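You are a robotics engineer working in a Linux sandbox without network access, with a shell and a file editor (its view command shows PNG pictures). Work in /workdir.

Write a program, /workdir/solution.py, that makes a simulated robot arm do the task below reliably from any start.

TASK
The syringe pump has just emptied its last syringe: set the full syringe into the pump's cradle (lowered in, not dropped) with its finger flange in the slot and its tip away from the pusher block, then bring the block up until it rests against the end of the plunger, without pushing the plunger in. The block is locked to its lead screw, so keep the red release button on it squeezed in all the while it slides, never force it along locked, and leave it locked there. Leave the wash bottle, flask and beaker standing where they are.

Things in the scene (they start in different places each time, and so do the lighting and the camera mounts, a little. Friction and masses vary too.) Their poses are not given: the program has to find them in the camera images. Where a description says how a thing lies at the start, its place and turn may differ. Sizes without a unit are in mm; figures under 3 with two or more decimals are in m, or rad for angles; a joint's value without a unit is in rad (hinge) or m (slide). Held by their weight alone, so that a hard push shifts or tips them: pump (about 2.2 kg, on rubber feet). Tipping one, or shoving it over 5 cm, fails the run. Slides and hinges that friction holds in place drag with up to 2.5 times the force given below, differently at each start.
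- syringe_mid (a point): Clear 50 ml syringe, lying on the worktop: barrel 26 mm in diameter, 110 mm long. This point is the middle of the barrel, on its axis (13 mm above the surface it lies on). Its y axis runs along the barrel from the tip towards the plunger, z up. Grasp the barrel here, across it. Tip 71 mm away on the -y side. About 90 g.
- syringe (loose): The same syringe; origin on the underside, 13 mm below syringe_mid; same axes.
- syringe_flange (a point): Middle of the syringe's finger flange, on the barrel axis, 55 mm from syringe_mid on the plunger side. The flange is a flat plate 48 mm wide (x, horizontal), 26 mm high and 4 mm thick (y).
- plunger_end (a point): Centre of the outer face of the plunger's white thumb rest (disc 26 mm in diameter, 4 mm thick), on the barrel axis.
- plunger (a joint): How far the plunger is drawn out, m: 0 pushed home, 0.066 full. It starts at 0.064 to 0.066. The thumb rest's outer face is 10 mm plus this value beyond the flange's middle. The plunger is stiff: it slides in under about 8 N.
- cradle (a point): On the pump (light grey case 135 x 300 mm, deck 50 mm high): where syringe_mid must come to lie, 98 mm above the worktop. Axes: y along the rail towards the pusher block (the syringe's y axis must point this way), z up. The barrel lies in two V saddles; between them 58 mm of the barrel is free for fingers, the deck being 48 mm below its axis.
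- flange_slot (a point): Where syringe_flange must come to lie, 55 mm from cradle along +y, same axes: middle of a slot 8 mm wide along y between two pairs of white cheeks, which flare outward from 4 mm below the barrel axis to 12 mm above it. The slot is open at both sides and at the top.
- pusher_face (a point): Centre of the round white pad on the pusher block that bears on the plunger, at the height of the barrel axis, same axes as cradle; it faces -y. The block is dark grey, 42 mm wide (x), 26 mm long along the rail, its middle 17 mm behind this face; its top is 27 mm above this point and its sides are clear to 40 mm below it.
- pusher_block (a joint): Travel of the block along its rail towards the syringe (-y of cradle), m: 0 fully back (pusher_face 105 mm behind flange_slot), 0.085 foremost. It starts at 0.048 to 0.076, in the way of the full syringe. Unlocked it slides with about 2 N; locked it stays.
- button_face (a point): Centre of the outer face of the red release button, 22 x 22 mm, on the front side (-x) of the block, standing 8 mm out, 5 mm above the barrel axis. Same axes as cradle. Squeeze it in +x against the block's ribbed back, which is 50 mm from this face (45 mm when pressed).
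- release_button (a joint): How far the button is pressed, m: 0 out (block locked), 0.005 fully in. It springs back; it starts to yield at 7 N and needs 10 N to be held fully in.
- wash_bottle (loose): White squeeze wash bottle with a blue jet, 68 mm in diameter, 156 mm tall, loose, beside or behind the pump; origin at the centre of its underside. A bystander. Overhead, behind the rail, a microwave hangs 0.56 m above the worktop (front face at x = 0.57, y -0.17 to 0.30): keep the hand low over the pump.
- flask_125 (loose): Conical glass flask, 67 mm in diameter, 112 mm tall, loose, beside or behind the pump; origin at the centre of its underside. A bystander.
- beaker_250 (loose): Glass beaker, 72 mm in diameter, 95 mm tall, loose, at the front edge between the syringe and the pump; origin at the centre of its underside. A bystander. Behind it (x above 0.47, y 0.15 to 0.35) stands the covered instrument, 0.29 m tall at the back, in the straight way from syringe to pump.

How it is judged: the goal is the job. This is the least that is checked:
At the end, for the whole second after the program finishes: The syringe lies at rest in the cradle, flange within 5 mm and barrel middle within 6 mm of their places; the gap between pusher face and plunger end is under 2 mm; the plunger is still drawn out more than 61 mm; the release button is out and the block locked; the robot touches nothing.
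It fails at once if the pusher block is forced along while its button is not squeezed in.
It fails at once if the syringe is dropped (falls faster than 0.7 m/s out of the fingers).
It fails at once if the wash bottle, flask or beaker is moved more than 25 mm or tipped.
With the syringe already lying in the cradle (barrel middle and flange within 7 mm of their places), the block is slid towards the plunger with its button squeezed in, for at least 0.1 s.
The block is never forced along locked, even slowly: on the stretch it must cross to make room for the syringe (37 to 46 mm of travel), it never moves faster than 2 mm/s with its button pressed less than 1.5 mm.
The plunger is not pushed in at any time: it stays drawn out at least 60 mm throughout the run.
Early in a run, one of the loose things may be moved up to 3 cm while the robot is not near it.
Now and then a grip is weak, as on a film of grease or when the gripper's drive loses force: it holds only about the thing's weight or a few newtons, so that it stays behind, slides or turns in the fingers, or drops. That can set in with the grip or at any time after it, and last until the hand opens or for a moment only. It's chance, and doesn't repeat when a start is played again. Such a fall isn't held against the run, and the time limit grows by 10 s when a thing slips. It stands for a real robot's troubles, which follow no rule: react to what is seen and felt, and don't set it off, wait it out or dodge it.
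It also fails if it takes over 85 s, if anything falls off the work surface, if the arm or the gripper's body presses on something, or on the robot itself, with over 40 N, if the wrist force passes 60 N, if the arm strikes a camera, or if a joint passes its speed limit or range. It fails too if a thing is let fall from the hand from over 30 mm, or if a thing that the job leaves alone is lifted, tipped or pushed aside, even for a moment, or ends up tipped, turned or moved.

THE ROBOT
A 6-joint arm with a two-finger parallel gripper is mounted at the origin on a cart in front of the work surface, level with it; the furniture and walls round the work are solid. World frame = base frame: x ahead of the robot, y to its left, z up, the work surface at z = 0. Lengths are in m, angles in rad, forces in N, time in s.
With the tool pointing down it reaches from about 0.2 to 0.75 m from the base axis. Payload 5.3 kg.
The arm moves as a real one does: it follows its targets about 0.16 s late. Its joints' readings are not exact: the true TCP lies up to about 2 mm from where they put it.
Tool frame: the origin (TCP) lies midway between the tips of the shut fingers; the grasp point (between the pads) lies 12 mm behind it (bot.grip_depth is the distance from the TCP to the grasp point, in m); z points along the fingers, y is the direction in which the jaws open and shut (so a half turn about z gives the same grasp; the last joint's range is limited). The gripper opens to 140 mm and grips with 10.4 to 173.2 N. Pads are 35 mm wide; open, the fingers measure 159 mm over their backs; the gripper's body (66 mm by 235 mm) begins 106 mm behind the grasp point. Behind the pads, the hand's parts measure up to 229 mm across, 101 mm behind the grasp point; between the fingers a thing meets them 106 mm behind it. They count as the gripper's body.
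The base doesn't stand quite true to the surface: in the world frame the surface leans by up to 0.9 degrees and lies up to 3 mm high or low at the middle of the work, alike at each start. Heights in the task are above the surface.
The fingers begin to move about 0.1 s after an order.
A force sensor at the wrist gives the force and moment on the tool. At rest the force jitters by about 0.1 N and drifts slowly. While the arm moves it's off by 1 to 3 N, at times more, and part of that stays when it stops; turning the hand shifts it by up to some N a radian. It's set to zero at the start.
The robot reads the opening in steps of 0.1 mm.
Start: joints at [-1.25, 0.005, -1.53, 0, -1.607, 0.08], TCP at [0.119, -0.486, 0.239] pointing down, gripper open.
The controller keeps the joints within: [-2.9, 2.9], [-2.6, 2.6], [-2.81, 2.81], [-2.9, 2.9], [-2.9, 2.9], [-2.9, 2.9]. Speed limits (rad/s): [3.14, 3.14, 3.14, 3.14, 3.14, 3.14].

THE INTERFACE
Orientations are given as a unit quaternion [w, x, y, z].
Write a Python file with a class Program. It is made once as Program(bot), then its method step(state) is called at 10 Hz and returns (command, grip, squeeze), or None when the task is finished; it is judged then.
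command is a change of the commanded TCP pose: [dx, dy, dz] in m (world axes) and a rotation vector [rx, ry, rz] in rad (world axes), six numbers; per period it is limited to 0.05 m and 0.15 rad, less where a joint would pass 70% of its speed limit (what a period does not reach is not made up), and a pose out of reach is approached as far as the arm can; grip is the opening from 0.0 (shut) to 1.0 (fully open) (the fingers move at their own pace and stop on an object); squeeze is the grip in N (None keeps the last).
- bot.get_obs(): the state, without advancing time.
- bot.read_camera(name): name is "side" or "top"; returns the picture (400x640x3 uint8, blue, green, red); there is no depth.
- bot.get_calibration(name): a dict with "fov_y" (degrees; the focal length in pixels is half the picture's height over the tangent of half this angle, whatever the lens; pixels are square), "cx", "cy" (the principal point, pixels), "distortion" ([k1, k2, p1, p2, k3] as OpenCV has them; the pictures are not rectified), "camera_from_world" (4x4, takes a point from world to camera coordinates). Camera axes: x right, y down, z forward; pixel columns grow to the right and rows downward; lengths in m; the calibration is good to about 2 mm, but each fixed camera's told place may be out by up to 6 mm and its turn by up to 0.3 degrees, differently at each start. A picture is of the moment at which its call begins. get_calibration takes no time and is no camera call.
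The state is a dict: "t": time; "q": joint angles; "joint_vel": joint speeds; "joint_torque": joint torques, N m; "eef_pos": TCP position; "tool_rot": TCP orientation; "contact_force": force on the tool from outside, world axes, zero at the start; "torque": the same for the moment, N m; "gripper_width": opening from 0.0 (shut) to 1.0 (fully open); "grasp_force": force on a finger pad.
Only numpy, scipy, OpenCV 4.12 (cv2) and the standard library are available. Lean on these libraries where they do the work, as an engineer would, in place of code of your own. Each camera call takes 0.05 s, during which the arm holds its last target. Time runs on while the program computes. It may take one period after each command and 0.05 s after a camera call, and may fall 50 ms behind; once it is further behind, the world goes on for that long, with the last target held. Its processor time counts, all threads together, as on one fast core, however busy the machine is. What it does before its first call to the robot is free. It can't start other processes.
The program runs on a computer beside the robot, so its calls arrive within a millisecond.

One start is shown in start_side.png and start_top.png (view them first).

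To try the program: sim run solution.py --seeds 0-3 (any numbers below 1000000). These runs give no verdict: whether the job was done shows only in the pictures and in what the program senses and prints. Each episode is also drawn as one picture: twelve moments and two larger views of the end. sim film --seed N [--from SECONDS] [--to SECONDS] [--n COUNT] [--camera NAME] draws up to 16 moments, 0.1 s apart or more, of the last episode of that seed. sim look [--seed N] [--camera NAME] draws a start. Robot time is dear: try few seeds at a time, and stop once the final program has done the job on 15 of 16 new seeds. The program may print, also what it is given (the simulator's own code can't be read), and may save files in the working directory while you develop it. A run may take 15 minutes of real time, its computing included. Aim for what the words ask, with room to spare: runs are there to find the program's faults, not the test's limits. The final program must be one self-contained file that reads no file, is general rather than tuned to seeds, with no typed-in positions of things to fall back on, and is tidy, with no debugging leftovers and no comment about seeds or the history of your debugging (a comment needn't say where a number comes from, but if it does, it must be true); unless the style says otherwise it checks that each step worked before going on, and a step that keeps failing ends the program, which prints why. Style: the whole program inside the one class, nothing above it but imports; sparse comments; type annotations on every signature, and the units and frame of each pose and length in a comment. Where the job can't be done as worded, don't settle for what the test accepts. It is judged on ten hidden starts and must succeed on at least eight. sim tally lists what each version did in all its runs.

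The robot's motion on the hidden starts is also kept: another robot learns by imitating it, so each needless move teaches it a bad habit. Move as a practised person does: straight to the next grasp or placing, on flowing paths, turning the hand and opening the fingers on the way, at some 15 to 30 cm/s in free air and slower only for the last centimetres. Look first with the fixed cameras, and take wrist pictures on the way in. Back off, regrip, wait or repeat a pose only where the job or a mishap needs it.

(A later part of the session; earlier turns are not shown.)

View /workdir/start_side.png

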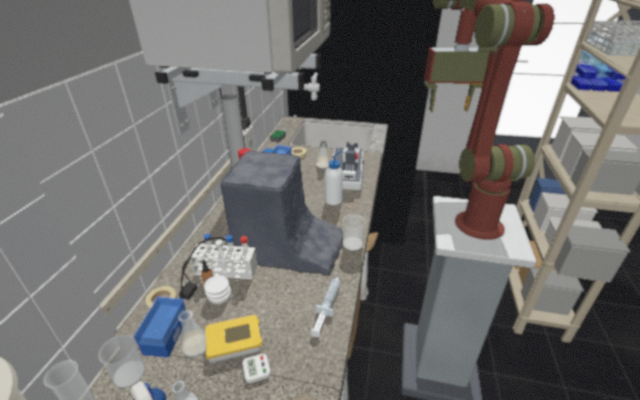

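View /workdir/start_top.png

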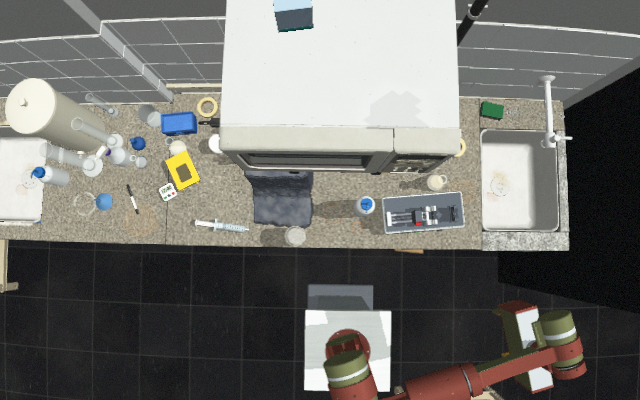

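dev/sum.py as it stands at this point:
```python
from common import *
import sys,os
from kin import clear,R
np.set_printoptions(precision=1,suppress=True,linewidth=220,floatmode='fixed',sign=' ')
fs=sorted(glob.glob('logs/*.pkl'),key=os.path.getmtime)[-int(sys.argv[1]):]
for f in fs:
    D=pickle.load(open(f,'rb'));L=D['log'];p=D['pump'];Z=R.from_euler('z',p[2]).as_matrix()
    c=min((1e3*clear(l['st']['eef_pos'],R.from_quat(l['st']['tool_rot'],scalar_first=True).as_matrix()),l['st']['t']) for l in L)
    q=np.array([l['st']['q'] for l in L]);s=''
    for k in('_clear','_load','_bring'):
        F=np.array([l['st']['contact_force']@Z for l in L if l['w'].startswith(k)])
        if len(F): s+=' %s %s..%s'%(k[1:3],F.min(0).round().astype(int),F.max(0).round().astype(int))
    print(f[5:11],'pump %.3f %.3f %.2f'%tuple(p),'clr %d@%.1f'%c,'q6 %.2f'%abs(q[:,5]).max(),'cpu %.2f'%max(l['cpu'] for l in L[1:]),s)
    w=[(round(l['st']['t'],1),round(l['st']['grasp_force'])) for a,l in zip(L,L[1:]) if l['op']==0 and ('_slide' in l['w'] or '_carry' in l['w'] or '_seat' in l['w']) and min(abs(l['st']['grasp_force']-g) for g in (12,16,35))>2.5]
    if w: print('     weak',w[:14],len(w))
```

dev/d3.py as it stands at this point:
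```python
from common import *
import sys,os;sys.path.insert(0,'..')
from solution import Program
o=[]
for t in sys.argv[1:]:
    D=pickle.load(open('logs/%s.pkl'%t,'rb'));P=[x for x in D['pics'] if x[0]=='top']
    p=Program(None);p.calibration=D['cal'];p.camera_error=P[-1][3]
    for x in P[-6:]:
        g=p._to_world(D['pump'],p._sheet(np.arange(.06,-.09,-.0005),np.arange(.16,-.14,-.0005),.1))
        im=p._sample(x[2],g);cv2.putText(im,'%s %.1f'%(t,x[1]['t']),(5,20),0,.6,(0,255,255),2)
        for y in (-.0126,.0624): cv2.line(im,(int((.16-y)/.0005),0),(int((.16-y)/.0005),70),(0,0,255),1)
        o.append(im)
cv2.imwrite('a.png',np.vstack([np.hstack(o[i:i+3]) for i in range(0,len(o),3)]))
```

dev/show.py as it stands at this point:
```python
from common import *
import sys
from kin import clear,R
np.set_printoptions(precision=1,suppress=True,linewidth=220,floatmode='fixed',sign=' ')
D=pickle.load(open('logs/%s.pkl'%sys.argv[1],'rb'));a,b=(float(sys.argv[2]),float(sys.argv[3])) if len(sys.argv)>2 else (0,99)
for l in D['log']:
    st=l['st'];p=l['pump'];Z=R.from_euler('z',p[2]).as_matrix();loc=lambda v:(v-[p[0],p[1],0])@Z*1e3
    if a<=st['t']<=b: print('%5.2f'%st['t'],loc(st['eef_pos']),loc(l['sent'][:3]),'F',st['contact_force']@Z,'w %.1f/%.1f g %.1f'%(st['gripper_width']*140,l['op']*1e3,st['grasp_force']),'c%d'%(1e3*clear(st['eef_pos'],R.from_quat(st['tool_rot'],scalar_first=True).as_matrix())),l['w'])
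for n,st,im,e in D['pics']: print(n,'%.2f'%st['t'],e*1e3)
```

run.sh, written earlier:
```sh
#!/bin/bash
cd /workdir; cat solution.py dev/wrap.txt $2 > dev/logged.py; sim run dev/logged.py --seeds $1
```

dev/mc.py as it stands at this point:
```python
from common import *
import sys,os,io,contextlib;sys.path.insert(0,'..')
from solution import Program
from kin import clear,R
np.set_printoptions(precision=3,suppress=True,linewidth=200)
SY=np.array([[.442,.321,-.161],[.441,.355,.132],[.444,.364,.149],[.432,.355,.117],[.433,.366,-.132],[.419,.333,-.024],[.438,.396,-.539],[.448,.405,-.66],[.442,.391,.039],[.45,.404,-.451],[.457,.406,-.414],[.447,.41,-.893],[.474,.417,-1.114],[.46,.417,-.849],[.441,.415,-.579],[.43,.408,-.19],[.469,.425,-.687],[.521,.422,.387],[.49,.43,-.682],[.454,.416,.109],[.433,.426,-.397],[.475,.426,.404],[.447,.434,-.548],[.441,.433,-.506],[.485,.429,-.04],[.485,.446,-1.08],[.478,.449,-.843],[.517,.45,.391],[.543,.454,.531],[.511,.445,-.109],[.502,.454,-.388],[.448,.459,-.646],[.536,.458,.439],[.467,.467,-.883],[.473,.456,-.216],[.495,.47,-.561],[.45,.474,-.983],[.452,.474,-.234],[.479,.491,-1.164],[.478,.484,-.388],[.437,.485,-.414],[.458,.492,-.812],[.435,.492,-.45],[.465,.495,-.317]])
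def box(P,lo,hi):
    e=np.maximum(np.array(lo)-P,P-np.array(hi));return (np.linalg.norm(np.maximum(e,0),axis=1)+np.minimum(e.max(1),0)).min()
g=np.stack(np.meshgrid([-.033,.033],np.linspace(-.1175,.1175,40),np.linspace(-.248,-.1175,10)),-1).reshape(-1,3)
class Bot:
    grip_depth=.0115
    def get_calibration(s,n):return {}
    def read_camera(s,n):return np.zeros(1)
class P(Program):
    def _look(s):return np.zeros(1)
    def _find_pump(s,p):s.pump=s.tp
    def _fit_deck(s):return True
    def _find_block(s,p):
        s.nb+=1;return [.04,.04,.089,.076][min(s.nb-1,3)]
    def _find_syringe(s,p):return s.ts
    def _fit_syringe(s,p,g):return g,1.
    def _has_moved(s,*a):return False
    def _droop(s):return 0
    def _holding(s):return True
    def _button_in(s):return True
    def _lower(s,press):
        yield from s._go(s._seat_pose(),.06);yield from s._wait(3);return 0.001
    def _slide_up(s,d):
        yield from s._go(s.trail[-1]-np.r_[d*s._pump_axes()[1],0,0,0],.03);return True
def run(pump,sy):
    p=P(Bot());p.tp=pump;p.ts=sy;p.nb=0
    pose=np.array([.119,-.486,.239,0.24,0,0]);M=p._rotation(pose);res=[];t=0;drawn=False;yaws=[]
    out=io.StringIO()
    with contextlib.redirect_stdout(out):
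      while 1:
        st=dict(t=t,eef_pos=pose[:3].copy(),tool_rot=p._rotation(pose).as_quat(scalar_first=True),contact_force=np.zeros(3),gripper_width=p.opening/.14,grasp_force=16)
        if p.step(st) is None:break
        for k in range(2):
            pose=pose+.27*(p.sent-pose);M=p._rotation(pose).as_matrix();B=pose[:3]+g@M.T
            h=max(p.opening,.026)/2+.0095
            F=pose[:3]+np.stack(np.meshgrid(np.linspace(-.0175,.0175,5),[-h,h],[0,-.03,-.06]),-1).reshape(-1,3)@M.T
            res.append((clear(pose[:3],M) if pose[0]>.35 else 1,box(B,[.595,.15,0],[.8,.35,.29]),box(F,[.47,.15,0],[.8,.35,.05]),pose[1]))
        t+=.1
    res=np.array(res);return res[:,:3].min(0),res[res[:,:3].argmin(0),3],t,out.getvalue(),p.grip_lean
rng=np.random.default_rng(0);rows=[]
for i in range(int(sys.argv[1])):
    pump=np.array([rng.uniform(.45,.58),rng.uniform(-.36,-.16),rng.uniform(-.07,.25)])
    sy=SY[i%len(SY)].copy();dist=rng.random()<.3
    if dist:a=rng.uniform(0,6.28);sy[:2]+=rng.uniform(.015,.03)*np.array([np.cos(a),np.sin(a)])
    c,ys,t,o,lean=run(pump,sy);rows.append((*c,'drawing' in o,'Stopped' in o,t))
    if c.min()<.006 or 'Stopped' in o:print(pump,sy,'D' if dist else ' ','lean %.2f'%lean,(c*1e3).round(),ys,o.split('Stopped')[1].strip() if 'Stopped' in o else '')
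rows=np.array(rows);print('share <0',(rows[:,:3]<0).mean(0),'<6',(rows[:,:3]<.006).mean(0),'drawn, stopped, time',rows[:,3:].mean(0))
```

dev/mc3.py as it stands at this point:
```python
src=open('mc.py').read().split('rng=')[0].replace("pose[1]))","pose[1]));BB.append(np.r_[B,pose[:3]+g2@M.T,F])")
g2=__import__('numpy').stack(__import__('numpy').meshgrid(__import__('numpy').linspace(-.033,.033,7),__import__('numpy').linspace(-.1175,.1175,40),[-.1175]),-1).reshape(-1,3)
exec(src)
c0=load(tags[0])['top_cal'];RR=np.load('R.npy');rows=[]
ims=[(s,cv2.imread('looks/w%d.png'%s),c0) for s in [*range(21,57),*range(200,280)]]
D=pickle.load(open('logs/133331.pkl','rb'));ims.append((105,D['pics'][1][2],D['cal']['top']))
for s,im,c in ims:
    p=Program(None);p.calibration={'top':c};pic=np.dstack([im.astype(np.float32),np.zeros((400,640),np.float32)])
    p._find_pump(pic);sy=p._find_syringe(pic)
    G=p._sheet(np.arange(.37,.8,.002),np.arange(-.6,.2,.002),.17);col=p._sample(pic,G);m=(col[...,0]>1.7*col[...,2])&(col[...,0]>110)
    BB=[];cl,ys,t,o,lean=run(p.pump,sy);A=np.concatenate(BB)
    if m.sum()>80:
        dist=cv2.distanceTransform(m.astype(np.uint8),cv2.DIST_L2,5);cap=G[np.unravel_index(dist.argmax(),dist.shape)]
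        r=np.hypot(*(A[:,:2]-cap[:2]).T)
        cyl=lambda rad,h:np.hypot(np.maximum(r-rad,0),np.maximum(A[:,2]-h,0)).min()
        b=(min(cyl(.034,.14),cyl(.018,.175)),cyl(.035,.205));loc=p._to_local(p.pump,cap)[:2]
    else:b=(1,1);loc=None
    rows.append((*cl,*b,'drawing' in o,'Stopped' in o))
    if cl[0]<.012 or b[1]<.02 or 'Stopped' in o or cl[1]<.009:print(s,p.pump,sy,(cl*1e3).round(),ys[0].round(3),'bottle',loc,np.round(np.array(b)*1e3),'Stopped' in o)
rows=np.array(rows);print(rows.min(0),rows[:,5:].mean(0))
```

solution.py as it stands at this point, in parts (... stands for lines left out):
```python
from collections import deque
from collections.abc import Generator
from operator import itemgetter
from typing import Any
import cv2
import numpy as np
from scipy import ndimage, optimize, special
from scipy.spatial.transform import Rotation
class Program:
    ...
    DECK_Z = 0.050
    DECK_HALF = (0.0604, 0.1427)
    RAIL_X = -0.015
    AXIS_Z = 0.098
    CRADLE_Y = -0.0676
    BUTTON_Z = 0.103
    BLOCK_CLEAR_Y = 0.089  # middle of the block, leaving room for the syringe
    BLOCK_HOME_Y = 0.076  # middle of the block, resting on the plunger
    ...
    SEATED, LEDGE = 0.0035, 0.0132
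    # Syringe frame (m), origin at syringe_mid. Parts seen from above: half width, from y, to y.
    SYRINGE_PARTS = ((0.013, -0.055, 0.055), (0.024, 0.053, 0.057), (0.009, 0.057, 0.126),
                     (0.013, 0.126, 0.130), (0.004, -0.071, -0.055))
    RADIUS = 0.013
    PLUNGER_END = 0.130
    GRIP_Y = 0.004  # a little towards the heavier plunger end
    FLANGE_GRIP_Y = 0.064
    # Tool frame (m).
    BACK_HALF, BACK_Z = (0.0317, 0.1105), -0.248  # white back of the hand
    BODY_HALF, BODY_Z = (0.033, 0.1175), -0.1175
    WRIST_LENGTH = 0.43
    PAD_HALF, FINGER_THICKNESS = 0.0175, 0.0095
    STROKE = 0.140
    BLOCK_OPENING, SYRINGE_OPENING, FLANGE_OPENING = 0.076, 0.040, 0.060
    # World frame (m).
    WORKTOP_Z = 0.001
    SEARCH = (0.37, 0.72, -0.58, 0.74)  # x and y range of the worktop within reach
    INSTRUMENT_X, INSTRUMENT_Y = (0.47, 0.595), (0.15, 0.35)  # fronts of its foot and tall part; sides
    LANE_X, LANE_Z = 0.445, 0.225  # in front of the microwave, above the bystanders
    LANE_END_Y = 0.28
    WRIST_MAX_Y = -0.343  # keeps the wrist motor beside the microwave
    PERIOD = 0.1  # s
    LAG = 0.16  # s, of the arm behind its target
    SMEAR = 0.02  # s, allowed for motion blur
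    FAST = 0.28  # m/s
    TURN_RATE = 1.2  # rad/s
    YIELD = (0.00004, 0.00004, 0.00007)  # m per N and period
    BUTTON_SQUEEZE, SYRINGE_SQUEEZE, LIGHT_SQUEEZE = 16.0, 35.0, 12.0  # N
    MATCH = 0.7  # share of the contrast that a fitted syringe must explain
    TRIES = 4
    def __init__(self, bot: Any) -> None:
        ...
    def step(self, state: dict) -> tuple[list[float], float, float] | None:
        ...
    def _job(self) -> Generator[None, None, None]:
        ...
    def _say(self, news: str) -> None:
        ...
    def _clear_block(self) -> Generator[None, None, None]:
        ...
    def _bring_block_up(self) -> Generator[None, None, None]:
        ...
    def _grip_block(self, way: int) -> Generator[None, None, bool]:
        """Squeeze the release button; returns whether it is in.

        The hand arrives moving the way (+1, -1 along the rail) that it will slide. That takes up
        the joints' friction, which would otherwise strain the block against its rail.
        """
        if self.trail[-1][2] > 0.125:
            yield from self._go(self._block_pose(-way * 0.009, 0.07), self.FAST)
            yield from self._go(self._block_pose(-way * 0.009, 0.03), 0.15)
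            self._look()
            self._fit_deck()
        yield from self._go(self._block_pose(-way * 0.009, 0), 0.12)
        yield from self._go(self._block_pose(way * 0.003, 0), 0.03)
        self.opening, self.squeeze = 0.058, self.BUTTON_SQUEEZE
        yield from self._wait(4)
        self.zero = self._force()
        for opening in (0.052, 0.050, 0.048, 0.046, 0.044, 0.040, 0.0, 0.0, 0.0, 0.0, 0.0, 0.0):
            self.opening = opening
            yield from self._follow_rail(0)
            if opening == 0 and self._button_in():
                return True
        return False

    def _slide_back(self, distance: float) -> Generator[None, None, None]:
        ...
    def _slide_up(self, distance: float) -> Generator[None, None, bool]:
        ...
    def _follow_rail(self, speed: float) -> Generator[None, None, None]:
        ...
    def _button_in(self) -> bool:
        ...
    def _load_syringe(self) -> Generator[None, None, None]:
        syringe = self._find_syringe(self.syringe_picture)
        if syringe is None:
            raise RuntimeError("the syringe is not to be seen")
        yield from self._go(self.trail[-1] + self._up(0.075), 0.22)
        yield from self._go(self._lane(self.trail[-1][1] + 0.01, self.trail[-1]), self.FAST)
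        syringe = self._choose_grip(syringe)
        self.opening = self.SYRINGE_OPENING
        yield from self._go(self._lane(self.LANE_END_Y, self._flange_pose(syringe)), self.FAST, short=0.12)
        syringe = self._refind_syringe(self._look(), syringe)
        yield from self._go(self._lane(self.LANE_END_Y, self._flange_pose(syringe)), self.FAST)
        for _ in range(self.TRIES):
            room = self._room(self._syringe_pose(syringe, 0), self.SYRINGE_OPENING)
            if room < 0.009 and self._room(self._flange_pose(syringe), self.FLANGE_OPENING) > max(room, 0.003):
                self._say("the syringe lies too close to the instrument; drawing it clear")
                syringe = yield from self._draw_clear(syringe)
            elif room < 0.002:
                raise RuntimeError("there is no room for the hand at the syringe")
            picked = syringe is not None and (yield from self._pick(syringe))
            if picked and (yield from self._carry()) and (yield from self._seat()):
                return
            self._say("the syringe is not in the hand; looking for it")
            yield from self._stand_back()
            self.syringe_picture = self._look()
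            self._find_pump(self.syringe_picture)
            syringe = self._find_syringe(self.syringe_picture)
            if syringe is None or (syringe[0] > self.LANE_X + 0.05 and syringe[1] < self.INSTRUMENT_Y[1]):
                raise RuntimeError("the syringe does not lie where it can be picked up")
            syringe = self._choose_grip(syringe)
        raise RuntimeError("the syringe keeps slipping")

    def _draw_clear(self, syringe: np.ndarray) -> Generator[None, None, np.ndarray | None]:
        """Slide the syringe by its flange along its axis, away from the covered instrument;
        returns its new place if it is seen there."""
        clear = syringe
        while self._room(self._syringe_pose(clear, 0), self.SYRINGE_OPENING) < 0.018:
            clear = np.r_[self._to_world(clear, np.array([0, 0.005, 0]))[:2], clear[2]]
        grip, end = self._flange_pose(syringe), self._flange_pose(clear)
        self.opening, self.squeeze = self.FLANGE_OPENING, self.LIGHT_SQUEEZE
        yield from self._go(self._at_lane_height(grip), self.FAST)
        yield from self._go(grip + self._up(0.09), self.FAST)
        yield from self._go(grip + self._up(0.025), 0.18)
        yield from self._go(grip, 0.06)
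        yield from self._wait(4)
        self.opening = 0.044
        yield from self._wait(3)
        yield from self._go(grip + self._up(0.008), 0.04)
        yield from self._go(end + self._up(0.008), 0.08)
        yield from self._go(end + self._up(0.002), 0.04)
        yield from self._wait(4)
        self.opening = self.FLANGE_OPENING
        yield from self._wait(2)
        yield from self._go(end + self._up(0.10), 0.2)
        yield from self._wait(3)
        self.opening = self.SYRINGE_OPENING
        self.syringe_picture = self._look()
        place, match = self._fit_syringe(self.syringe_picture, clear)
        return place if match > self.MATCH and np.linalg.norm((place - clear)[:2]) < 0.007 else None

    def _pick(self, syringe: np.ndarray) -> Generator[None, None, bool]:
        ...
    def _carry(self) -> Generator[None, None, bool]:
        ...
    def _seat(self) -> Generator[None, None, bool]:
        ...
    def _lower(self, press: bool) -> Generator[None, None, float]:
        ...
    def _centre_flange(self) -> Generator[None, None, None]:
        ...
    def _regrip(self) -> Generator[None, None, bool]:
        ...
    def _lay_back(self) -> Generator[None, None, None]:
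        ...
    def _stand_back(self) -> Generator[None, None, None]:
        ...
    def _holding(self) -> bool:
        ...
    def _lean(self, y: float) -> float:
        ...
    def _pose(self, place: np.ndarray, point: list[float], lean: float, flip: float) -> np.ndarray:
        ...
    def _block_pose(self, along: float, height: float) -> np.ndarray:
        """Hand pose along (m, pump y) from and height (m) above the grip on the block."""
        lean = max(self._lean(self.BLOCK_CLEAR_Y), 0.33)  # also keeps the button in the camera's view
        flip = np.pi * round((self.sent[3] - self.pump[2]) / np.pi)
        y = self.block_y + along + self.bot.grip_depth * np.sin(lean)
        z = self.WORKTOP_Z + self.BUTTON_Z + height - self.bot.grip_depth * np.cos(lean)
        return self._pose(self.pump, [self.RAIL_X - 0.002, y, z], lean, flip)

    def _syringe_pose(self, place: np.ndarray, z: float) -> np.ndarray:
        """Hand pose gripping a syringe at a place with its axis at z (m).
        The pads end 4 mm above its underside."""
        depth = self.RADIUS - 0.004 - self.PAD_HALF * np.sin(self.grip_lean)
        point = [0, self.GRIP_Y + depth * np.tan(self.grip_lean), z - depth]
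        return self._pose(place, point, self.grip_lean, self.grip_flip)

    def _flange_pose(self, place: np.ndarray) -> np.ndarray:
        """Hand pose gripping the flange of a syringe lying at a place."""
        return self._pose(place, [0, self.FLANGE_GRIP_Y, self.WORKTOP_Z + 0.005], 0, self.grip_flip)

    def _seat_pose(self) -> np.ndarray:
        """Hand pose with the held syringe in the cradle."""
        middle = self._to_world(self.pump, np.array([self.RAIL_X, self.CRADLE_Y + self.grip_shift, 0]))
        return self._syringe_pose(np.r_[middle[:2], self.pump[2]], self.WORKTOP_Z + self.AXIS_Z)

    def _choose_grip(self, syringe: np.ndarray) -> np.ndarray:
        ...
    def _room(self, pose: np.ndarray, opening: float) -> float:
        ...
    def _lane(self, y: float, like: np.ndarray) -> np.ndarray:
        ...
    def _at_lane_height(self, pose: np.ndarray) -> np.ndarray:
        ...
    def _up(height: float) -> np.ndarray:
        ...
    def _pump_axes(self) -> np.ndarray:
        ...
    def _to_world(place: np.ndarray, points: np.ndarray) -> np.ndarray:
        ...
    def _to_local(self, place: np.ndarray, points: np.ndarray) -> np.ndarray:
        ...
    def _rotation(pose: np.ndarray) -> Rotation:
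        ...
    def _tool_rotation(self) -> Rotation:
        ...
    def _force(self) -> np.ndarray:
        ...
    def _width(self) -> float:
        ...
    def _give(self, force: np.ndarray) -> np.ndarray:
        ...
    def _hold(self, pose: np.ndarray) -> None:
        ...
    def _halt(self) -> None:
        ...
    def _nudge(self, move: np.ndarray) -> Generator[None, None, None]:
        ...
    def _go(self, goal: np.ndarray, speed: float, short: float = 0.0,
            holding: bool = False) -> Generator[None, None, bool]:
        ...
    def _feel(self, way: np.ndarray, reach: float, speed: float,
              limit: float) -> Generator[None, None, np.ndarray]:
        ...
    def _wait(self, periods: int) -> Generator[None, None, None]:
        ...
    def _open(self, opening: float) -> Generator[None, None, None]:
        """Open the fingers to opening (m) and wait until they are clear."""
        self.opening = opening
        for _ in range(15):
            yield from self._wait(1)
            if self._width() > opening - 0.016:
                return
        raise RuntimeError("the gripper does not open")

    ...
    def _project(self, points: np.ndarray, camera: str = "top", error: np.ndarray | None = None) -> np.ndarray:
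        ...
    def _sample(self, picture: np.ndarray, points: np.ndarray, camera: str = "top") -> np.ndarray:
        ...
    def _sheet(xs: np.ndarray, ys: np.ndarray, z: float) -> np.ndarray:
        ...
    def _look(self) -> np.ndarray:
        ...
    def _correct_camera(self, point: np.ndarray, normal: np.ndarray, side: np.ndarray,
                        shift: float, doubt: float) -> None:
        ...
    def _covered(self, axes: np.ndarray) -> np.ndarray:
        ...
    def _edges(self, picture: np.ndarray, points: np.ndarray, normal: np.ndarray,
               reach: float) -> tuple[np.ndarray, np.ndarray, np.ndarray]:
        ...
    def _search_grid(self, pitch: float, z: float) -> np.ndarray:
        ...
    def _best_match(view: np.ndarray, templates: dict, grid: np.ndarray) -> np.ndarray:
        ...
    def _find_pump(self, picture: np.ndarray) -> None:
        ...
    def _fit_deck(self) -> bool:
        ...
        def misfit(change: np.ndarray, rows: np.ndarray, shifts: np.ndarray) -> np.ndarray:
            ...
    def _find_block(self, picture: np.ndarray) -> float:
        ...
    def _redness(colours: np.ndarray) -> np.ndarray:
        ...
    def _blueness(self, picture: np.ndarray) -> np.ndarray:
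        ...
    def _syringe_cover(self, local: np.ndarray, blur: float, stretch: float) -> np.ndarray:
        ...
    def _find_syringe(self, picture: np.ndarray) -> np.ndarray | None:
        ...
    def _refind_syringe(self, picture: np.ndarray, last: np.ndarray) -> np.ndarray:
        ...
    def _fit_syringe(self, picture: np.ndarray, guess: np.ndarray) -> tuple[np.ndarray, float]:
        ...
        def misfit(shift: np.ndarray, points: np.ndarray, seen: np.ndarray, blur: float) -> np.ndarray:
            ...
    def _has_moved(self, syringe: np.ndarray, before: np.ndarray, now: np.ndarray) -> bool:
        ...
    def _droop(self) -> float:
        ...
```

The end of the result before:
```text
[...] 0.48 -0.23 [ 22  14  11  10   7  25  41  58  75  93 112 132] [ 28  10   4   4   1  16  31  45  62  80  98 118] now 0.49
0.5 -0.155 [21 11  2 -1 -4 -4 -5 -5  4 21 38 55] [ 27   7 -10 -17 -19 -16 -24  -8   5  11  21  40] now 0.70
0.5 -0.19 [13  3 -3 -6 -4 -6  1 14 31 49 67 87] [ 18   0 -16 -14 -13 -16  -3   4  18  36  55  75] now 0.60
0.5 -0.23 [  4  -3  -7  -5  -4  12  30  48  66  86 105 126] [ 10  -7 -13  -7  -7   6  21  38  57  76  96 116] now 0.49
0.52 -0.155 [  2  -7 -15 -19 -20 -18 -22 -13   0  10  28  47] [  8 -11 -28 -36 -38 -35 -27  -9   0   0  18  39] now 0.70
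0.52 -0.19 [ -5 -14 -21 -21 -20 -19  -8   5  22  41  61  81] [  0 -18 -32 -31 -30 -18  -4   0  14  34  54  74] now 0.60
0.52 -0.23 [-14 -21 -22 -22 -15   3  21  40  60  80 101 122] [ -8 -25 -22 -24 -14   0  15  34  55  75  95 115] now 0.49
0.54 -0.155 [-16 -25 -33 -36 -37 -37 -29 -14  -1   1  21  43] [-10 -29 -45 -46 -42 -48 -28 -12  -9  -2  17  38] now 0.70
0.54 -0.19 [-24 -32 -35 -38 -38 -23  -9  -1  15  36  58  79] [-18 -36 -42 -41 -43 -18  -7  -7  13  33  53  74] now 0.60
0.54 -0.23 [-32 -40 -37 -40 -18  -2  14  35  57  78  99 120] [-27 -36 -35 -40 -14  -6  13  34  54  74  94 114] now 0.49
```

```bash
cd /workdir; cat > dev/edit9.py <<'E'
s=open('/workdir/solution.py').read()
def rep(a,b):
    global s
    assert s.count(a)==1,a
    s=s.replace(a,b)
rep("""    FLANGE_GRIP_Y = 0.064
""","""    SPARE_GRIPS = ((0.004, 0.040), (0.018, 0.040), (0.031, 0.040), (0.064, 0.060))  # y, opening
""")
rep("BLOCK_OPENING, SYRINGE_OPENING, FLANGE_OPENING = 0.076, 0.040, 0.060","BLOCK_OPENING, SYRINGE_OPENING = 0.076, 0.040")
s=s.replace("self.LANE_END_Y, self._flange_pose(syringe))","self.LANE_END_Y, self._upright_pose(syringe))")
a=s.index("            room = self._room(self._syringe_pose(syringe, 0)");b=s.index("            picked = syringe is not None")
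s=s[:a]+"""            syringe = yield from self._make_room(syringe)
"""+s[b:]
a=s.index("    def _draw_clear");b=s.index("        yield from self._go(self._at_lane_height(grip), self.FAST)")
s=s[:a]+'''    def _make_room(self, syringe: np.ndarray) -> Generator[None, None, np.ndarray | None]:
        """If the covered instrument is in the way of the grip that suits the cradle, draw the syringe
        clear by another part of its barrel or by its flange; returns its place, if it is seen there."""
        room = self._room(self._syringe_pose(syringe, 0), self.SYRINGE_OPENING)
        spare_room, y, opening = max((self._room(self._upright_pose(syringe, y), opening), y, opening)
                                     for y, opening in self.SPARE_GRIPS)
        if max(room, spare_room) < 0.002:
            raise RuntimeError("there is no room for the hand at the syringe")
        if room > min(0.009, spare_room - 0.002):
            return syringe
        self._say("the syringe lies too close to the instrument; drawing it clear")
        clear = syringe.copy()
        while self._room(self._syringe_pose(clear, 0), self.SYRINGE_OPENING) < 0.018:
            clear[1] += 0.005
        grip, end = self._upright_pose(syringe, y), self._upright_pose(clear, y)
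        self.opening, self.squeeze = opening, self.LIGHT_SQUEEZE
'''+s[b:]
rep("        self.opening = 0.044\n","        self.opening = opening - 0.018\n")
rep("""        self.opening = self.FLANGE_OPENING
        yield from self._wait(2)
        yield from self._go(end + self._up(0.10), 0.2)
""","""        self.opening = opening
        yield from self._wait(2)
        yield from self._go(end + self._up(0.05), 0.2)
        yield from self._go(end + [0, 0.08 - y, 0.10, 0, 0, 0], self.FAST)
""")
a=s.index("    def _flange_pose");b=s.index("    def _seat_pose")
s=s[:a]+'''    def _upright_pose(self, place: np.ndarray, y: float = 0.0) -> np.ndarray:
        """Upright hand pose gripping a syringe that lies at a place, at y (m) along it."""
        return self._pose(place, [0, y, self.WORKTOP_Z + 0.005], 0, self.grip_flip)

'''+s[b:]
rep("""        y = self.block_y + along + self.bot.grip_depth * np.sin(lean)
        z = self.WORKTOP_Z + self.BUTTON_Z + height - self.bot.grip_depth * np.cos(lean)
""","""        rise = 0.02 * (np.sin(lean) - 0.25)  # keeps the leaning body above the wash bottle's cap
        y = self.block_y + along + self.bot.grip_depth * np.sin(lean)
        z = self.WORKTOP_Z + self.BUTTON_Z + rise + height - self.bot.grip_depth * np.cos(lean)
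""")
open('/workdir/solution.py','w').write(s)
E
python3 dev/edit9.py; cd dev; sed -i 's/cyl(.034,.14),cyl(.018,.175)/cyl(.034,.135),cyl(.019,.159)/; s/b\[1\]<.02 or/b[0]<.016 or/' mc3.py; python3 mc3.py; python3 - <<'E'
s=open('mc.py').read()
s=s.replace("rng=np.random.default_rng(0);rows=[]","rng=np.random.default_rng(1);rows=[];SY=np.load('R.npy')[:,7:10]").replace("rng.uniform(.45,.58),rng.uniform(-.36,-.16)","rng.uniform(.45,.615),rng.uniform(-.36,-.14)")
open('mc.py','w').write(s)
E
python3 mc.py 600
```

```text
267 [ 0.475 -0.163 -0.057] [ 0.458  0.423 -0.816] [32. 35. 38.] -0.168 bottle [ 0.105 -0.065] [14.  0.] False
275 [ 0.487 -0.239 -0.052] [ 0.483  0.415 -0.849] [26.  8. 32.] -0.245 bottle [ 0.113 -0.077] [37.  0.] False
[0.014 0.008 0.009 0.014 0.    0.    0.   ] [0.145 0.   ]
[ 0.529 -0.157  0.011] [ 0.494  0.382 -0.873] D lean 0.28 [ 24.  88. 169.] [-0.013  0.237  0.171] at 8.3 s: there is no room for the hand at the syringe.
[ 0.473 -0.219  0.036] [ 0.456  0.297 -0.163] D lean 0.13 [ 26.  60. 172.] [-0.076  0.206  0.166] at 7.3 s: there is no room for the hand at the syringe.
[ 0.484 -0.28   0.022] [ 0.483  0.367 -0.873] D lean 0.00 [ 25.  96. 173.] [-0.136  0.217  0.169] at 7.7 s: there is no room for the hand at the syringe.
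share <0 [0. 0. 0.] <6 [0. 0. 0.] drawn, stopped, time [ 0.13   0.005 21.073]
```

```bash
cd /workdir; dev/run.sh 105,267,231,252; cd dev; python3 sum.py 4; sim tally | tail -4
```

```text
seed 105: ran (27.55 s, 0.05 s of it while the program computed)
  peaks (forces smoothed over 0.04 s; joint_speed as a share of its limit): {'wrist_N': 9.85, 'joint_speed': 0.32}
  printed:
    tag 133331
    18.6 s: the syringe touches early; easing it down flat.
    26.2 s: the syringe is loaded and the block is locked against the plunger.
seed 267: ran (25.25 s, 0.05 s of it while the program computed)
  peaks (forces smoothed over 0.04 s; joint_speed as a share of its limit): {'wrist_N': 11.71, 'joint_speed': 0.35}
  printed:
    tag 094411
    23.9 s: the syringe is loaded and the block is locked against the plunger.
seed 231: ran (25.85 s, 0.05 s of it while the program computed)
  peaks (forces smoothed over 0.04 s; joint_speed as a share of its limit): {'wrist_N': 9.59, 'joint_speed': 0.32}
  printed:
    tag 085500
    24.6 s: the syringe is loaded and the block is locked against the plunger.
seed 252: ran (30.22 s, 0.07 s of it while the program computed)
  peaks (forces smoothed over 0.04 s; joint_speed as a share of its limit): {'wrist_N': 9.48, 'joint_speed': 0.37}
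  printed:
    tag 084141
    8.1 s: the syringe lies too close to the instrument; drawing it clear.
    28.9 s: the syringe is loaded and the block is locked against the plunger.
seed 105 drawn, picture: /workdir/pics/film_67_105.png
seed 231 drawn, picture: /workdir/pics/film_67_231.png
seed 252 drawn, picture: /workdir/pics/film_67_252.png
seed 267 drawn, picture: /workdir/pics/film_67_267.png
4 run
085500 pump 0.524 -0.246 0.06 clr 22@14.5 q6 2.22 cpu 0.08  cl [-8 -3 -8]..[ 5  2  4] lo [-1 -2 -4]..[ 3  2  5] br [ -8  -1 -10]..[ 6  6  6]
094411 pump 0.474 -0.161 -0.06 clr 30@14.5 q6 2.21 cpu 0.08  cl [-8 -3 -8]..[ 6  2  5] lo [-3 -2 -3]..[  2   3  12] br [-7 -2 -9]..[ 5  6  6]
084141 pump 0.573 -0.222 0.12 clr 21@23.7 q6 2.71 cpu 0.09  cl [-2 -4 -4]..[ 6  2  2] lo [-3 -3 -5]..[  2   3  10] br [-7 -1 -6]..[ 4  7  5]
133331 pump 0.604 -0.168 0.09 clr 19@16.5 q6 2.17 cpu 0.08  cl [-3 -5 -5]..[ 8  1  5] lo [-3 -4 -4]..[ 3  0  3] br [-6 -4 -7]..[ 5  4  3]
     weak [(14.2, 9)] 1
version 18, solution.py: 8 runs, on seeds 100-107; peak wrist force 11 N, highest fall 0 mm, largest shift of a thing to be left alone 0 mm
version 19, dev/logged.py: 1 runs, on seeds 105; peak wrist force 0 N, highest fall 0 mm, largest shift of a thing to be left alone 0 mm
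version 20, dev/logged.py: 4 runs, on seeds 105,231,252,267; peak wrist force 12 N, highest fall 0 mm, largest shift of a thing to be left alone 0 mm
The program as it stands hasn't run.
```

```bash
cd /workdir/dev; sed -i 's/P\[-6:\]/P[-3:]/' d3.py; python3 d3.py 133331 094411 085500 084141; python3 show.py 084141 8 15 | cut -c1-160 | awk 'NR%3==0'
```

View /workdir/dev/a.png

View /workdir/pics/film_67_252.png

```text
 8.27 [-66.8 488.0 232.0] [-47.4 551.9 225.0] F [-0.3  0.3  0.5] w 55.1/60.0 g 0.0 c74 _load_syringe/_make_room/_go
 8.57 [-40.8 564.7 233.0] [-11.2 627.2 225.0] F [-0.5 -1.1  0.3] w 60.0/60.0 g 0.0 c63 _load_syringe/_make_room/_go
 8.87 [ -4.9 640.0 234.2] [  22.0  696.2  218.6] F [-0.4  0.3  0.4] w 60.0/60.0 g 0.0 c101 _load_syringe/_make_room/_go
 9.17 [  22.8  699.6  219.3] [  31.1  715.0  160.5] F [ 0.8  0.9  1.7] w 60.0/60.0 g 0.0 c135 _load_syringe/_make_room/_go
 9.47 [  32.0  715.5  158.7] [  31.1  715.0   90.3] F [-0.5 -0.3 -0.6] w 60.0/60.0 g 0.0 c148 _load_syringe/_make_room/_go
 9.77 [  32.8  716.4   92.9] [  31.1  715.0   41.6] F [-0.0  1.1 -0.1] w 60.0/60.0 g 0.0 c151 _load_syringe/_make_room/_go
10.07 [  32.7  715.7   43.0] [  31.1  715.0   15.4] F [-0.6 -0.1 -1.1] w 60.0/60.0 g 0.0 c166 _load_syringe/_make_room/_go
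10.37 [  31.1  715.0   14.6] [  31.1  715.0    6.0] F [ 0.1 -0.2 -0.3] w 60.0/60.0 g 0.0 c179 _load_syringe/_make_room/_wait
10.67 [  31.0  714.9    6.9] [  31.1  715.0    6.0] F [-0.6  0.5  0.1] w 60.0/42.0 g 0.0 c183 _load_syringe/_make_room/_wait
10.97 [  31.1  714.9    6.7] [  31.1  715.0    9.0] F [-1.0  0.2  1.6] w 47.6/42.0 g 12.0 c183 _load_syringe/_make_room/_go
11.27 [  30.8  715.7    7.2] [  32.4  726.2   14.0] F [-0.9 -0.1 -1.5] w 47.6/42.0 g 12.0 c184 _load_syringe/_make_room/_go
11.57 [  32.9  730.2   13.7] [  34.4  743.0   11.8] F [-1.0 -0.1 -1.1] w 47.6/42.0 g 12.0 c193 _load_syringe/_make_room/_go
11.87 [  34.3  743.2   11.1] [  34.6  744.8    8.0] F [-0.4  0.7 -1.0] w 47.6/42.0 g 12.0 c205 _load_syringe/_make_room/_wait
12.17 [  33.8  743.7    8.6] [  34.6  744.8    8.0] F [-1.0  0.3 -0.9] w 47.6/60.0 g 12.0 c207 _load_syringe/_make_room/_wait
12.47 [  35.1  744.9   10.2] [  34.6  744.8   32.0] F [-0.0  0.3 -0.8] w 59.9/60.0 g 0.0 c207 _load_syringe/_make_room/_go
12.77 [  34.2  745.5   38.5] [  35.8  754.8   87.3] F [-0.7 -0.3 -1.0] w 60.0/60.0 g 0.0 c197 _load_syringe/_make_room/_wait
13.07 [  36.9  757.2   92.8] [  34.4  754.8  105.3] F [-0.9 -0.2  1.2] w 60.0/40.0 g 0.0 c193 _load_syringe/_pick/_go
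13.42 [  30.8  746.3  104.9] [  17.2  707.5   94.9] F [ 0.2  1.2 -0.8] w 40.6/40.0 g 0.0 c179 _load_syringe/_pick/_go
13.77 [  15.2  702.7   90.5] [  10.7  689.8   53.3] F [-1.2 -0.7  0.9] w 40.0/40.0 g 0.0 c126 _load_syringe/_pick/_go
14.07 [  11.4  691.0   52.8] [  10.7  689.8   19.6] F [-1.2  0.5  0.5] w 40.0/40.0 g 0.0 c121 _load_syringe/_pick/_go
14.37 [  11.0  690.3   21.0] [  10.7  689.8    8.3] F [-1.2  0.5  0.1] w 40.0/40.0 g 0.0 c132 _load_syringe/_pick/_wait
14.67 [  10.9  689.4    9.0] [  10.7  689.8    7.1] F [-0.6 -0.1 -0.2] w 40.0/0.0 g 0.0 c139 _load_syringe/_pick/_wait
14.97 [   6.4  688.7    7.8] [   6.3  689.1   13.9] F [-0.6 -0.1  0.7] w 25.5/0.0 g 35.0 c139 _load_syringe/_carry/_go
top 1.30 [-0.4 -0.5  0.3 -0.5  0.5  0.1]
top 7.62 [-0.1  0.1  1.5  0.9  1.1  2.7]
top 14.97 [ 0.2  0.1  0.6  1.3  3.2  4.0]
side 18.52 [-0.0  0.0  0.6  1.4  3.1  4.1]
top 28.07 [-0.2  0.4  0.6  0.6  2.9  4.7]
```

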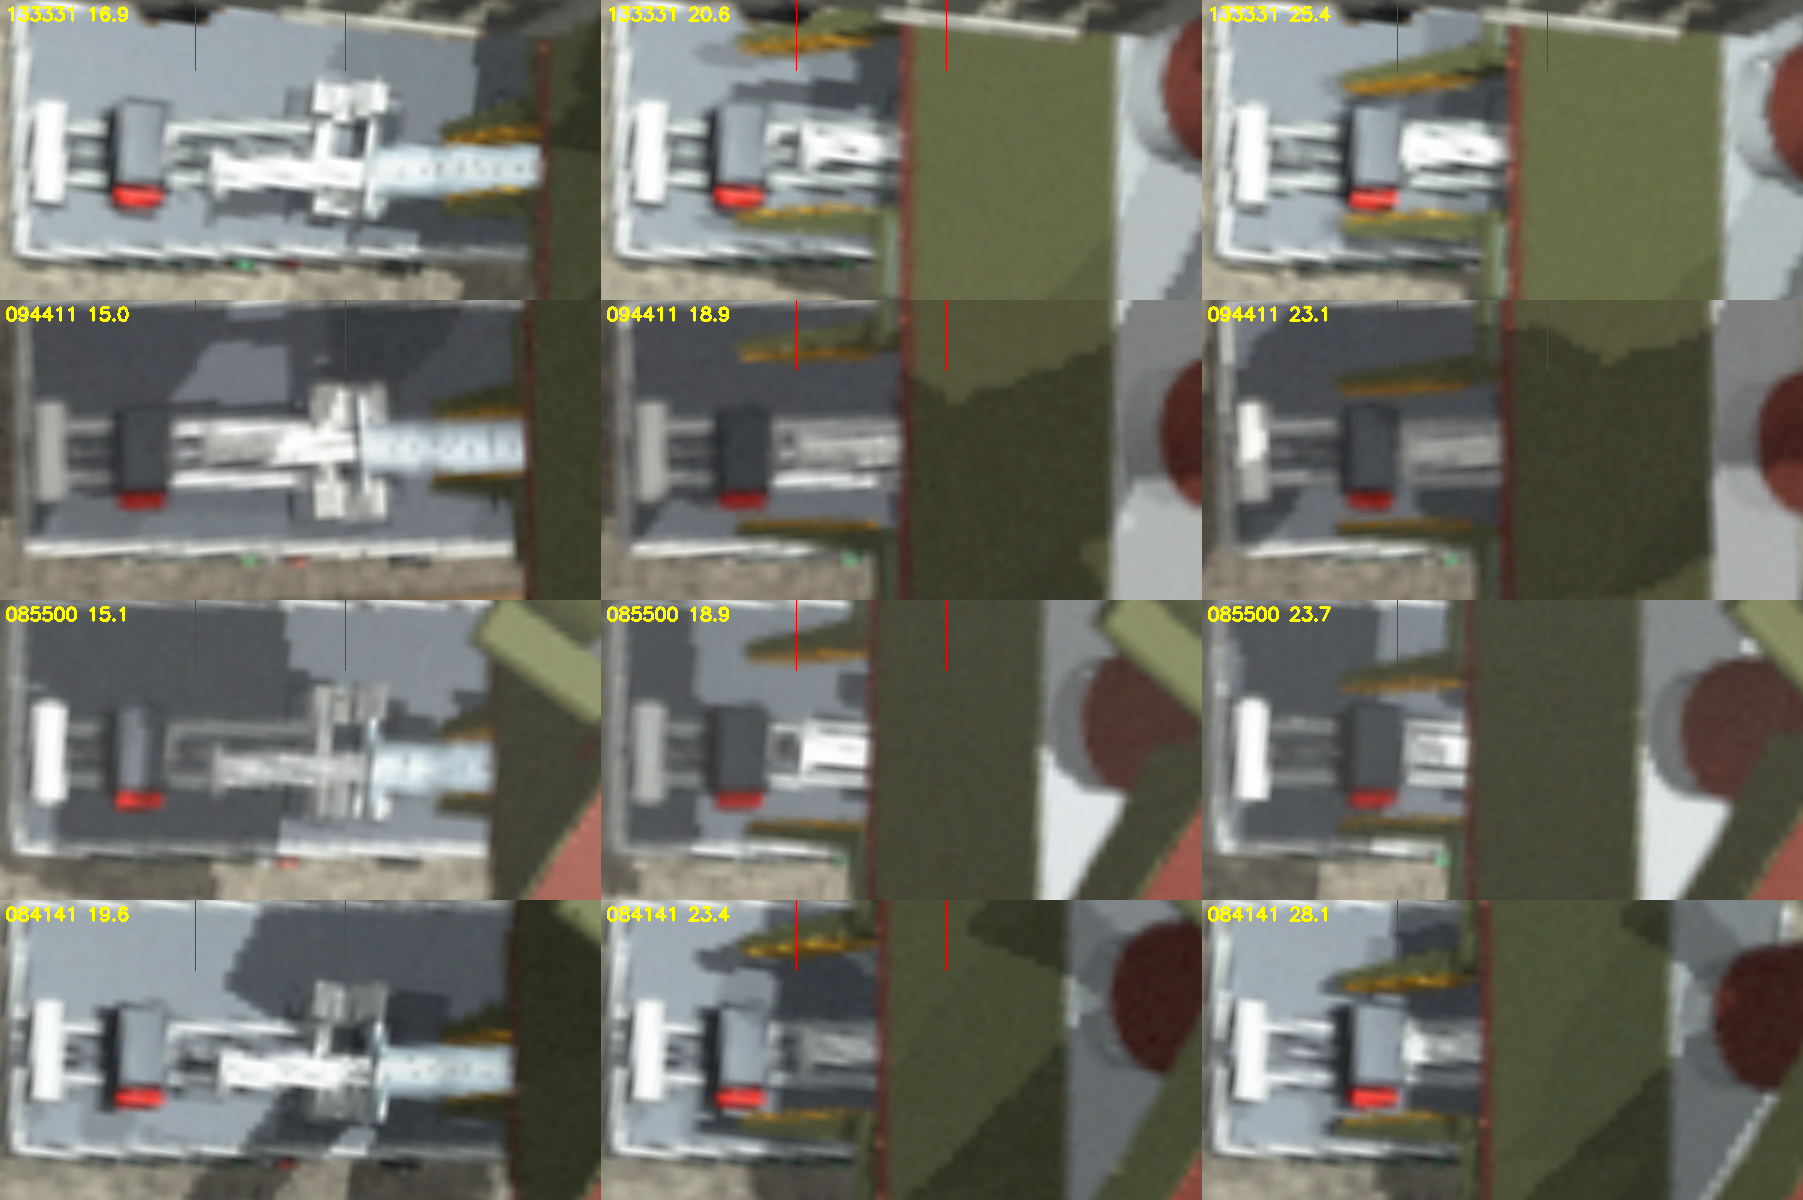

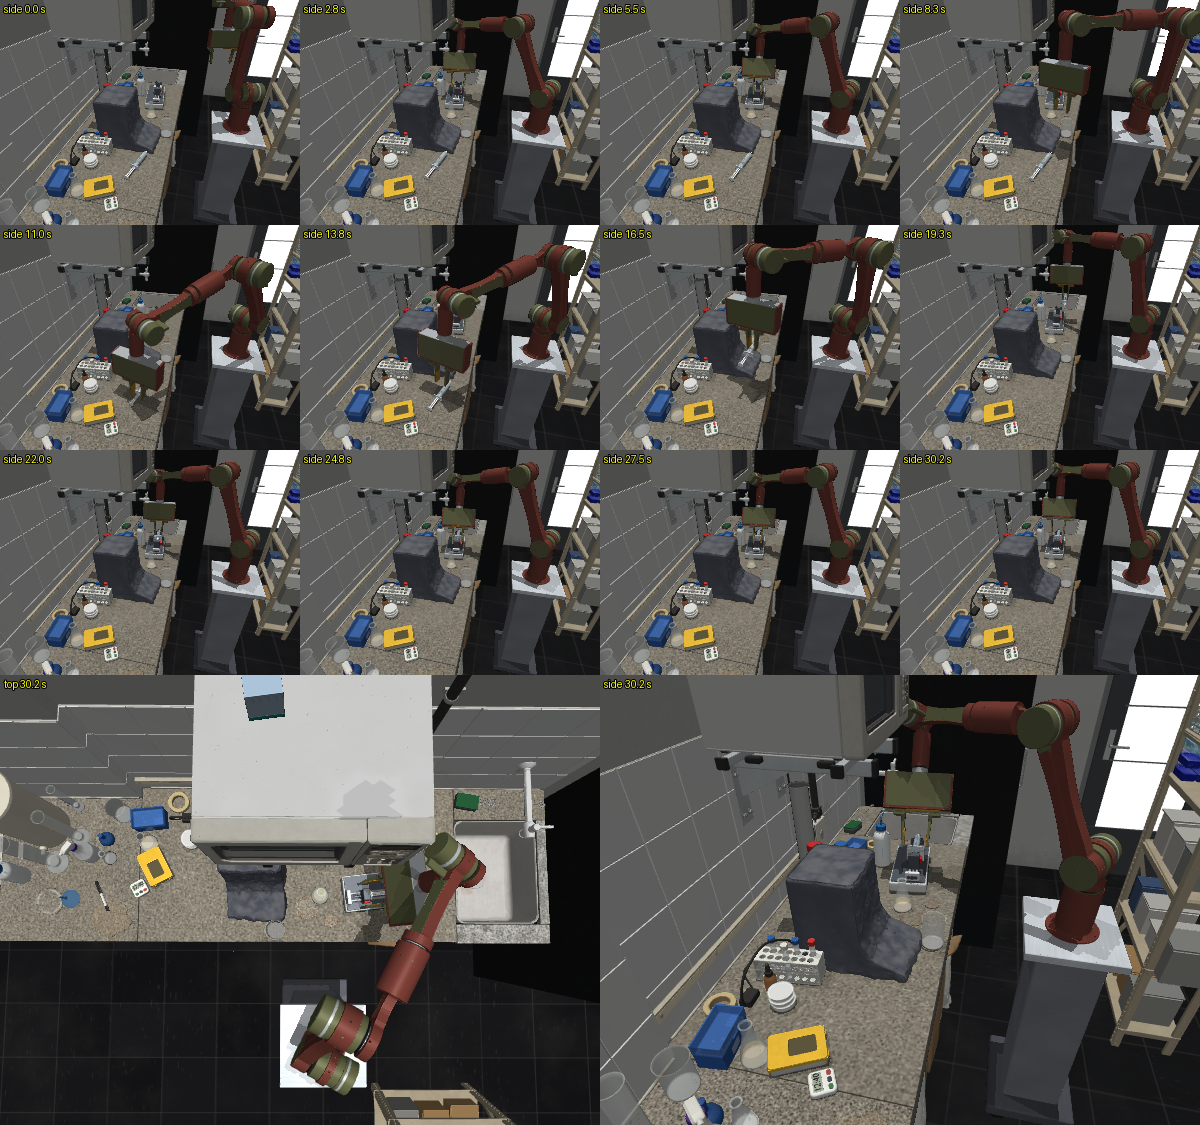

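```bash
cd /workdir; awk 'length>115' solution.py; grep -n "FLANGE\|_draw_clear\|_flange_pose" solution.py; sed -n '/def _make_room/,/def _pick/p' solution.py; sed -n '/def _find_pump/,/def _blueness/p' solution.py; sim run solution.py --seeds 300-307
```

```text
    def _make_room(self, syringe: np.ndarray) -> Generator[None, None, np.ndarray | None]:
        """If the covered instrument is in the way of the grip that suits the cradle, draw the syringe
        clear by another part of its barrel or by its flange; returns its place, if it is seen there."""
        room = self._room(self._syringe_pose(syringe, 0), self.SYRINGE_OPENING)
        spare_room, y, opening = max((self._room(self._upright_pose(syringe, y), opening), y, opening)
                                     for y, opening in self.SPARE_GRIPS)
        if max(room, spare_room) < 0.002:
            raise RuntimeError("there is no room for the hand at the syringe")
        if room > min(0.009, spare_room - 0.002):
            return syringe
        self._say("the syringe lies too close to the instrument; drawing it clear")
        clear = syringe.copy()
        while self._room(self._syringe_pose(clear, 0), self.SYRINGE_OPENING) < 0.018:
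            clear[1] += 0.005
        grip, end = self._upright_pose(syringe, y), self._upright_pose(clear, y)
        self.opening, self.squeeze = opening, self.LIGHT_SQUEEZE
        yield from self._go(self._at_lane_height(grip), self.FAST)
        yield from self._go(grip + self._up(0.09), self.FAST)
        yield from self._go(grip + self._up(0.025), 0.18)
        yield from self._go(grip, 0.06)
        yield from self._wait(4)
        self.opening = opening - 0.018
        yield from self._wait(3)
        yield from self._go(grip + self._up(0.008), 0.04)
        yield from self._go(end + self._up(0.008), 0.08)
        yield from self._go(end + self._up(0.002), 0.04)
        yield from self._wait(4)
        self.opening = opening
        yield from self._wait(2)
        yield from self._go(end + self._up(0.05), 0.2)
        yield from self._go(end + [0, 0.08 - y, 0.10, 0, 0, 0], self.FAST)
        yield from self._wait(3)
        self.opening = self.SYRINGE_OPENING
        self.syringe_picture = self._look()
        place, match = self._fit_syringe(self.syringe_picture, clear)
        return place if match > self.MATCH and np.linalg.norm((place - clear)[:2]) < 0.007 else None

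    def _pick(self, syringe: np.ndarray) -> Generator[None, None, bool]:
    def _find_pump(self, picture: np.ndarray) -> None:
        """Find the pump by the bright rim round its deck, near its red button."""
        self.pump_picture = picture
        if self.pump.any() and self._fit_deck():
            return
        grid = self._search_grid(0.004, self.DECK_Z)
        colours = self._sample(picture, grid)
        grey = colours[..., :3].mean(axis=2)
        red = np.uint8((self._redness(colours) > 25) & (colours[..., 3] == 0))
        rims = np.clip(grey - cv2.medianBlur(grey, 5), 0, 30) * cv2.dilate(red, np.ones((71, 121)))
        span = np.arange(-44, 45) * 0.004
        templates = {}
        for yaw in np.radians(np.arange(-30, 31, 2.5)):
            local = self._to_local(np.array([0, 0, yaw]), self._sheet(span, span, 0))
            outside = (np.abs(local[..., :2]) - self.DECK_HALF).max(axis=2) - 0.004
            templates[yaw] = np.exp(-(outside / 0.004) ** 2)
        self.pump = self._best_match(rims, templates, grid)
        if not self._fit_deck():
            raise RuntimeError("the pump is not to be seen")

    def _fit_deck(self) -> bool:
        """Refine the pump's place on the edges of its deck, in the last clear picture of it.
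        The edges away from the camera count for less, as they may be hidden."""
        place, dark = self.pump, -self.pump_picture

        def misfit(change: np.ndarray, rows: np.ndarray, shifts: np.ndarray) -> np.ndarray:
            return rows @ change - shifts

        for _ in range(2):
            rows, shifts = [], []
            for nx, ny, pitch in ((1, 0, 0.006), (-1, 0, 0.004), (0, 1, 0.003), (0, -1, 0.0045)):
                half, length = self.DECK_HALF if nx else self.DECK_HALF[::-1]
                span = np.arange(0.008 - length, length - 0.007, pitch)
                edge = [nx * half, ny * half, self.WORKTOP_Z + self.DECK_Z] + span[:, None] * [-ny, nx, 0]
                normal = self._to_world(np.array([0, 0, place[2]]), np.array([nx, ny, 0]))
                shifts.extend(self._edges(dark, self._to_world(place, edge), normal, 0.011)[0])
                rows.extend([nx, ny, -s] for s in span)
            fit = optimize.least_squares(misfit, np.zeros(3), loss="cauchy", f_scale=0.001,
                                         args=(np.array(rows), np.array(shifts)))
            place = np.r_[self._to_world(place, np.r_[fit.x[:2], 0])[:2], place[2] + fit.x[2]]
        good = np.mean(np.abs(fit.fun) < 0.003) > 0.6
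        if good:
            self.pump = place
        return bool(good)

    def _find_block(self, picture: np.ndarray) -> float:
        """Pump y (m) of the block's middle, by its red button."""
        ys = np.arange(0.0, 0.125, 0.0005)
        strip = self._sheet(self.RAIL_X - np.arange(0.016, 0.034, 0.001), ys, self.BUTTON_Z)
        red = self._redness(self._sample(picture, self._to_world(self.pump, strip))).max(axis=0)
        if red.max() < 25:
            raise RuntimeError("the release button is not to be seen")
        runs = ndimage.label(red > 0.4 * red.max())[0]
        return float(ys[runs == runs[ndimage.uniform_filter1d(red, 30).argmax()]].mean())

    @staticmethod
    def _redness(colours: np.ndarray) -> np.ndarray:
        return colours[..., 2] - 1.3 * colours[..., 1]

    def _blueness(self, picture: np.ndarray) -> np.ndarray:
seed 300: ran (26.55 s, 0.05 s of it while the program computed)
  peaks (forces smoothed over 0.04 s; joint_speed as a share of its limit): {'wrist_N': 9.39, 'joint_speed': 0.29}
  printed:
    25.2 s: the syringe is loaded and the block is locked against the plunger.
seed 301: ran (24.96 s, 0.06 s of it while the program computed)
  peaks (forces smoothed over 0.04 s; joint_speed as a share of its limit): {'wrist_N': 11.1, 'joint_speed': 0.37}
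  printed:
    23.7 s: the syringe is loaded and the block is locked against the plunger.
seed 302: ran (26.62 s, 0.12 s of it while the program computed)
  peaks (forces smoothed over 0.04 s; joint_speed as a share of its limit): {'wrist_N': 12.35, 'joint_speed': 0.26}
  printed:
    25.3 s: the syringe is loaded and the block is locked against the plunger.
seed 303: ran (27.25 s, 0.05 s of it while the program computed)
  peaks (forces smoothed over 0.04 s; joint_speed as a share of its limit): {'wrist_N': 9.58, 'joint_speed': 0.35}
  printed:
    25.9 s: the syringe is loaded and the block is locked against the plunger.
seed 304: ran (8.9 s)
  peaks (forces smoothed over 0.04 s; joint_speed as a share of its limit): {'wrist_N': 8.6, 'joint_speed': 0.26}
  printed:
    Stopped at 7.6 s: there is no room for the hand at the syringe.
seed 305: ran (25.75 s, 0.05 s of it while the program computed)
  peaks (forces smoothed over 0.04 s; joint_speed as a share of its limit): {'wrist_N': 8.3, 'joint_speed': 0.27}
  printed:
    24.4 s: the syringe is loaded and the block is locked against the plunger.
seed 306: ran (25.15 s, 0.05 s of it while the program computed)
  peaks (forces smoothed over 0.04 s; joint_speed as a share of its limit): {'wrist_N': 13.16, 'joint_speed': 0.33}
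  printed:
    23.9 s: the syringe is loaded and the block is locked against the plunger.
seed 307: ran (29.72 s, 0.07 s of it while the program computed)
  peaks (forces smoothed over 0.04 s; joint_speed as a share of its limit): {'wrist_N': 9.52, 'joint_speed': 0.32}
  printed:
    7.7 s: the syringe lies too close to the instrument; drawing it clear.
    28.4 s: the syringe is loaded and the block is locked against the plunger.
seed 300 drawn, picture: /workdir/pics/film_75_300.png
seed 301 drawn, picture: /workdir/pics/film_75_301.png
seed 302 drawn, picture: /workdir/pics/film_75_302.png
seed 303 drawn, picture: /workdir/pics/film_75_303.png
seed 304 drawn, picture: /workdir/pics/film_75_304.png
seed 305 drawn, picture: /workdir/pics/film_75_305.png
seed 306 drawn, picture: /workdir/pics/film_75_306.png
seed 307 drawn, picture: /workdir/pics/film_75_307.png
8 run
```

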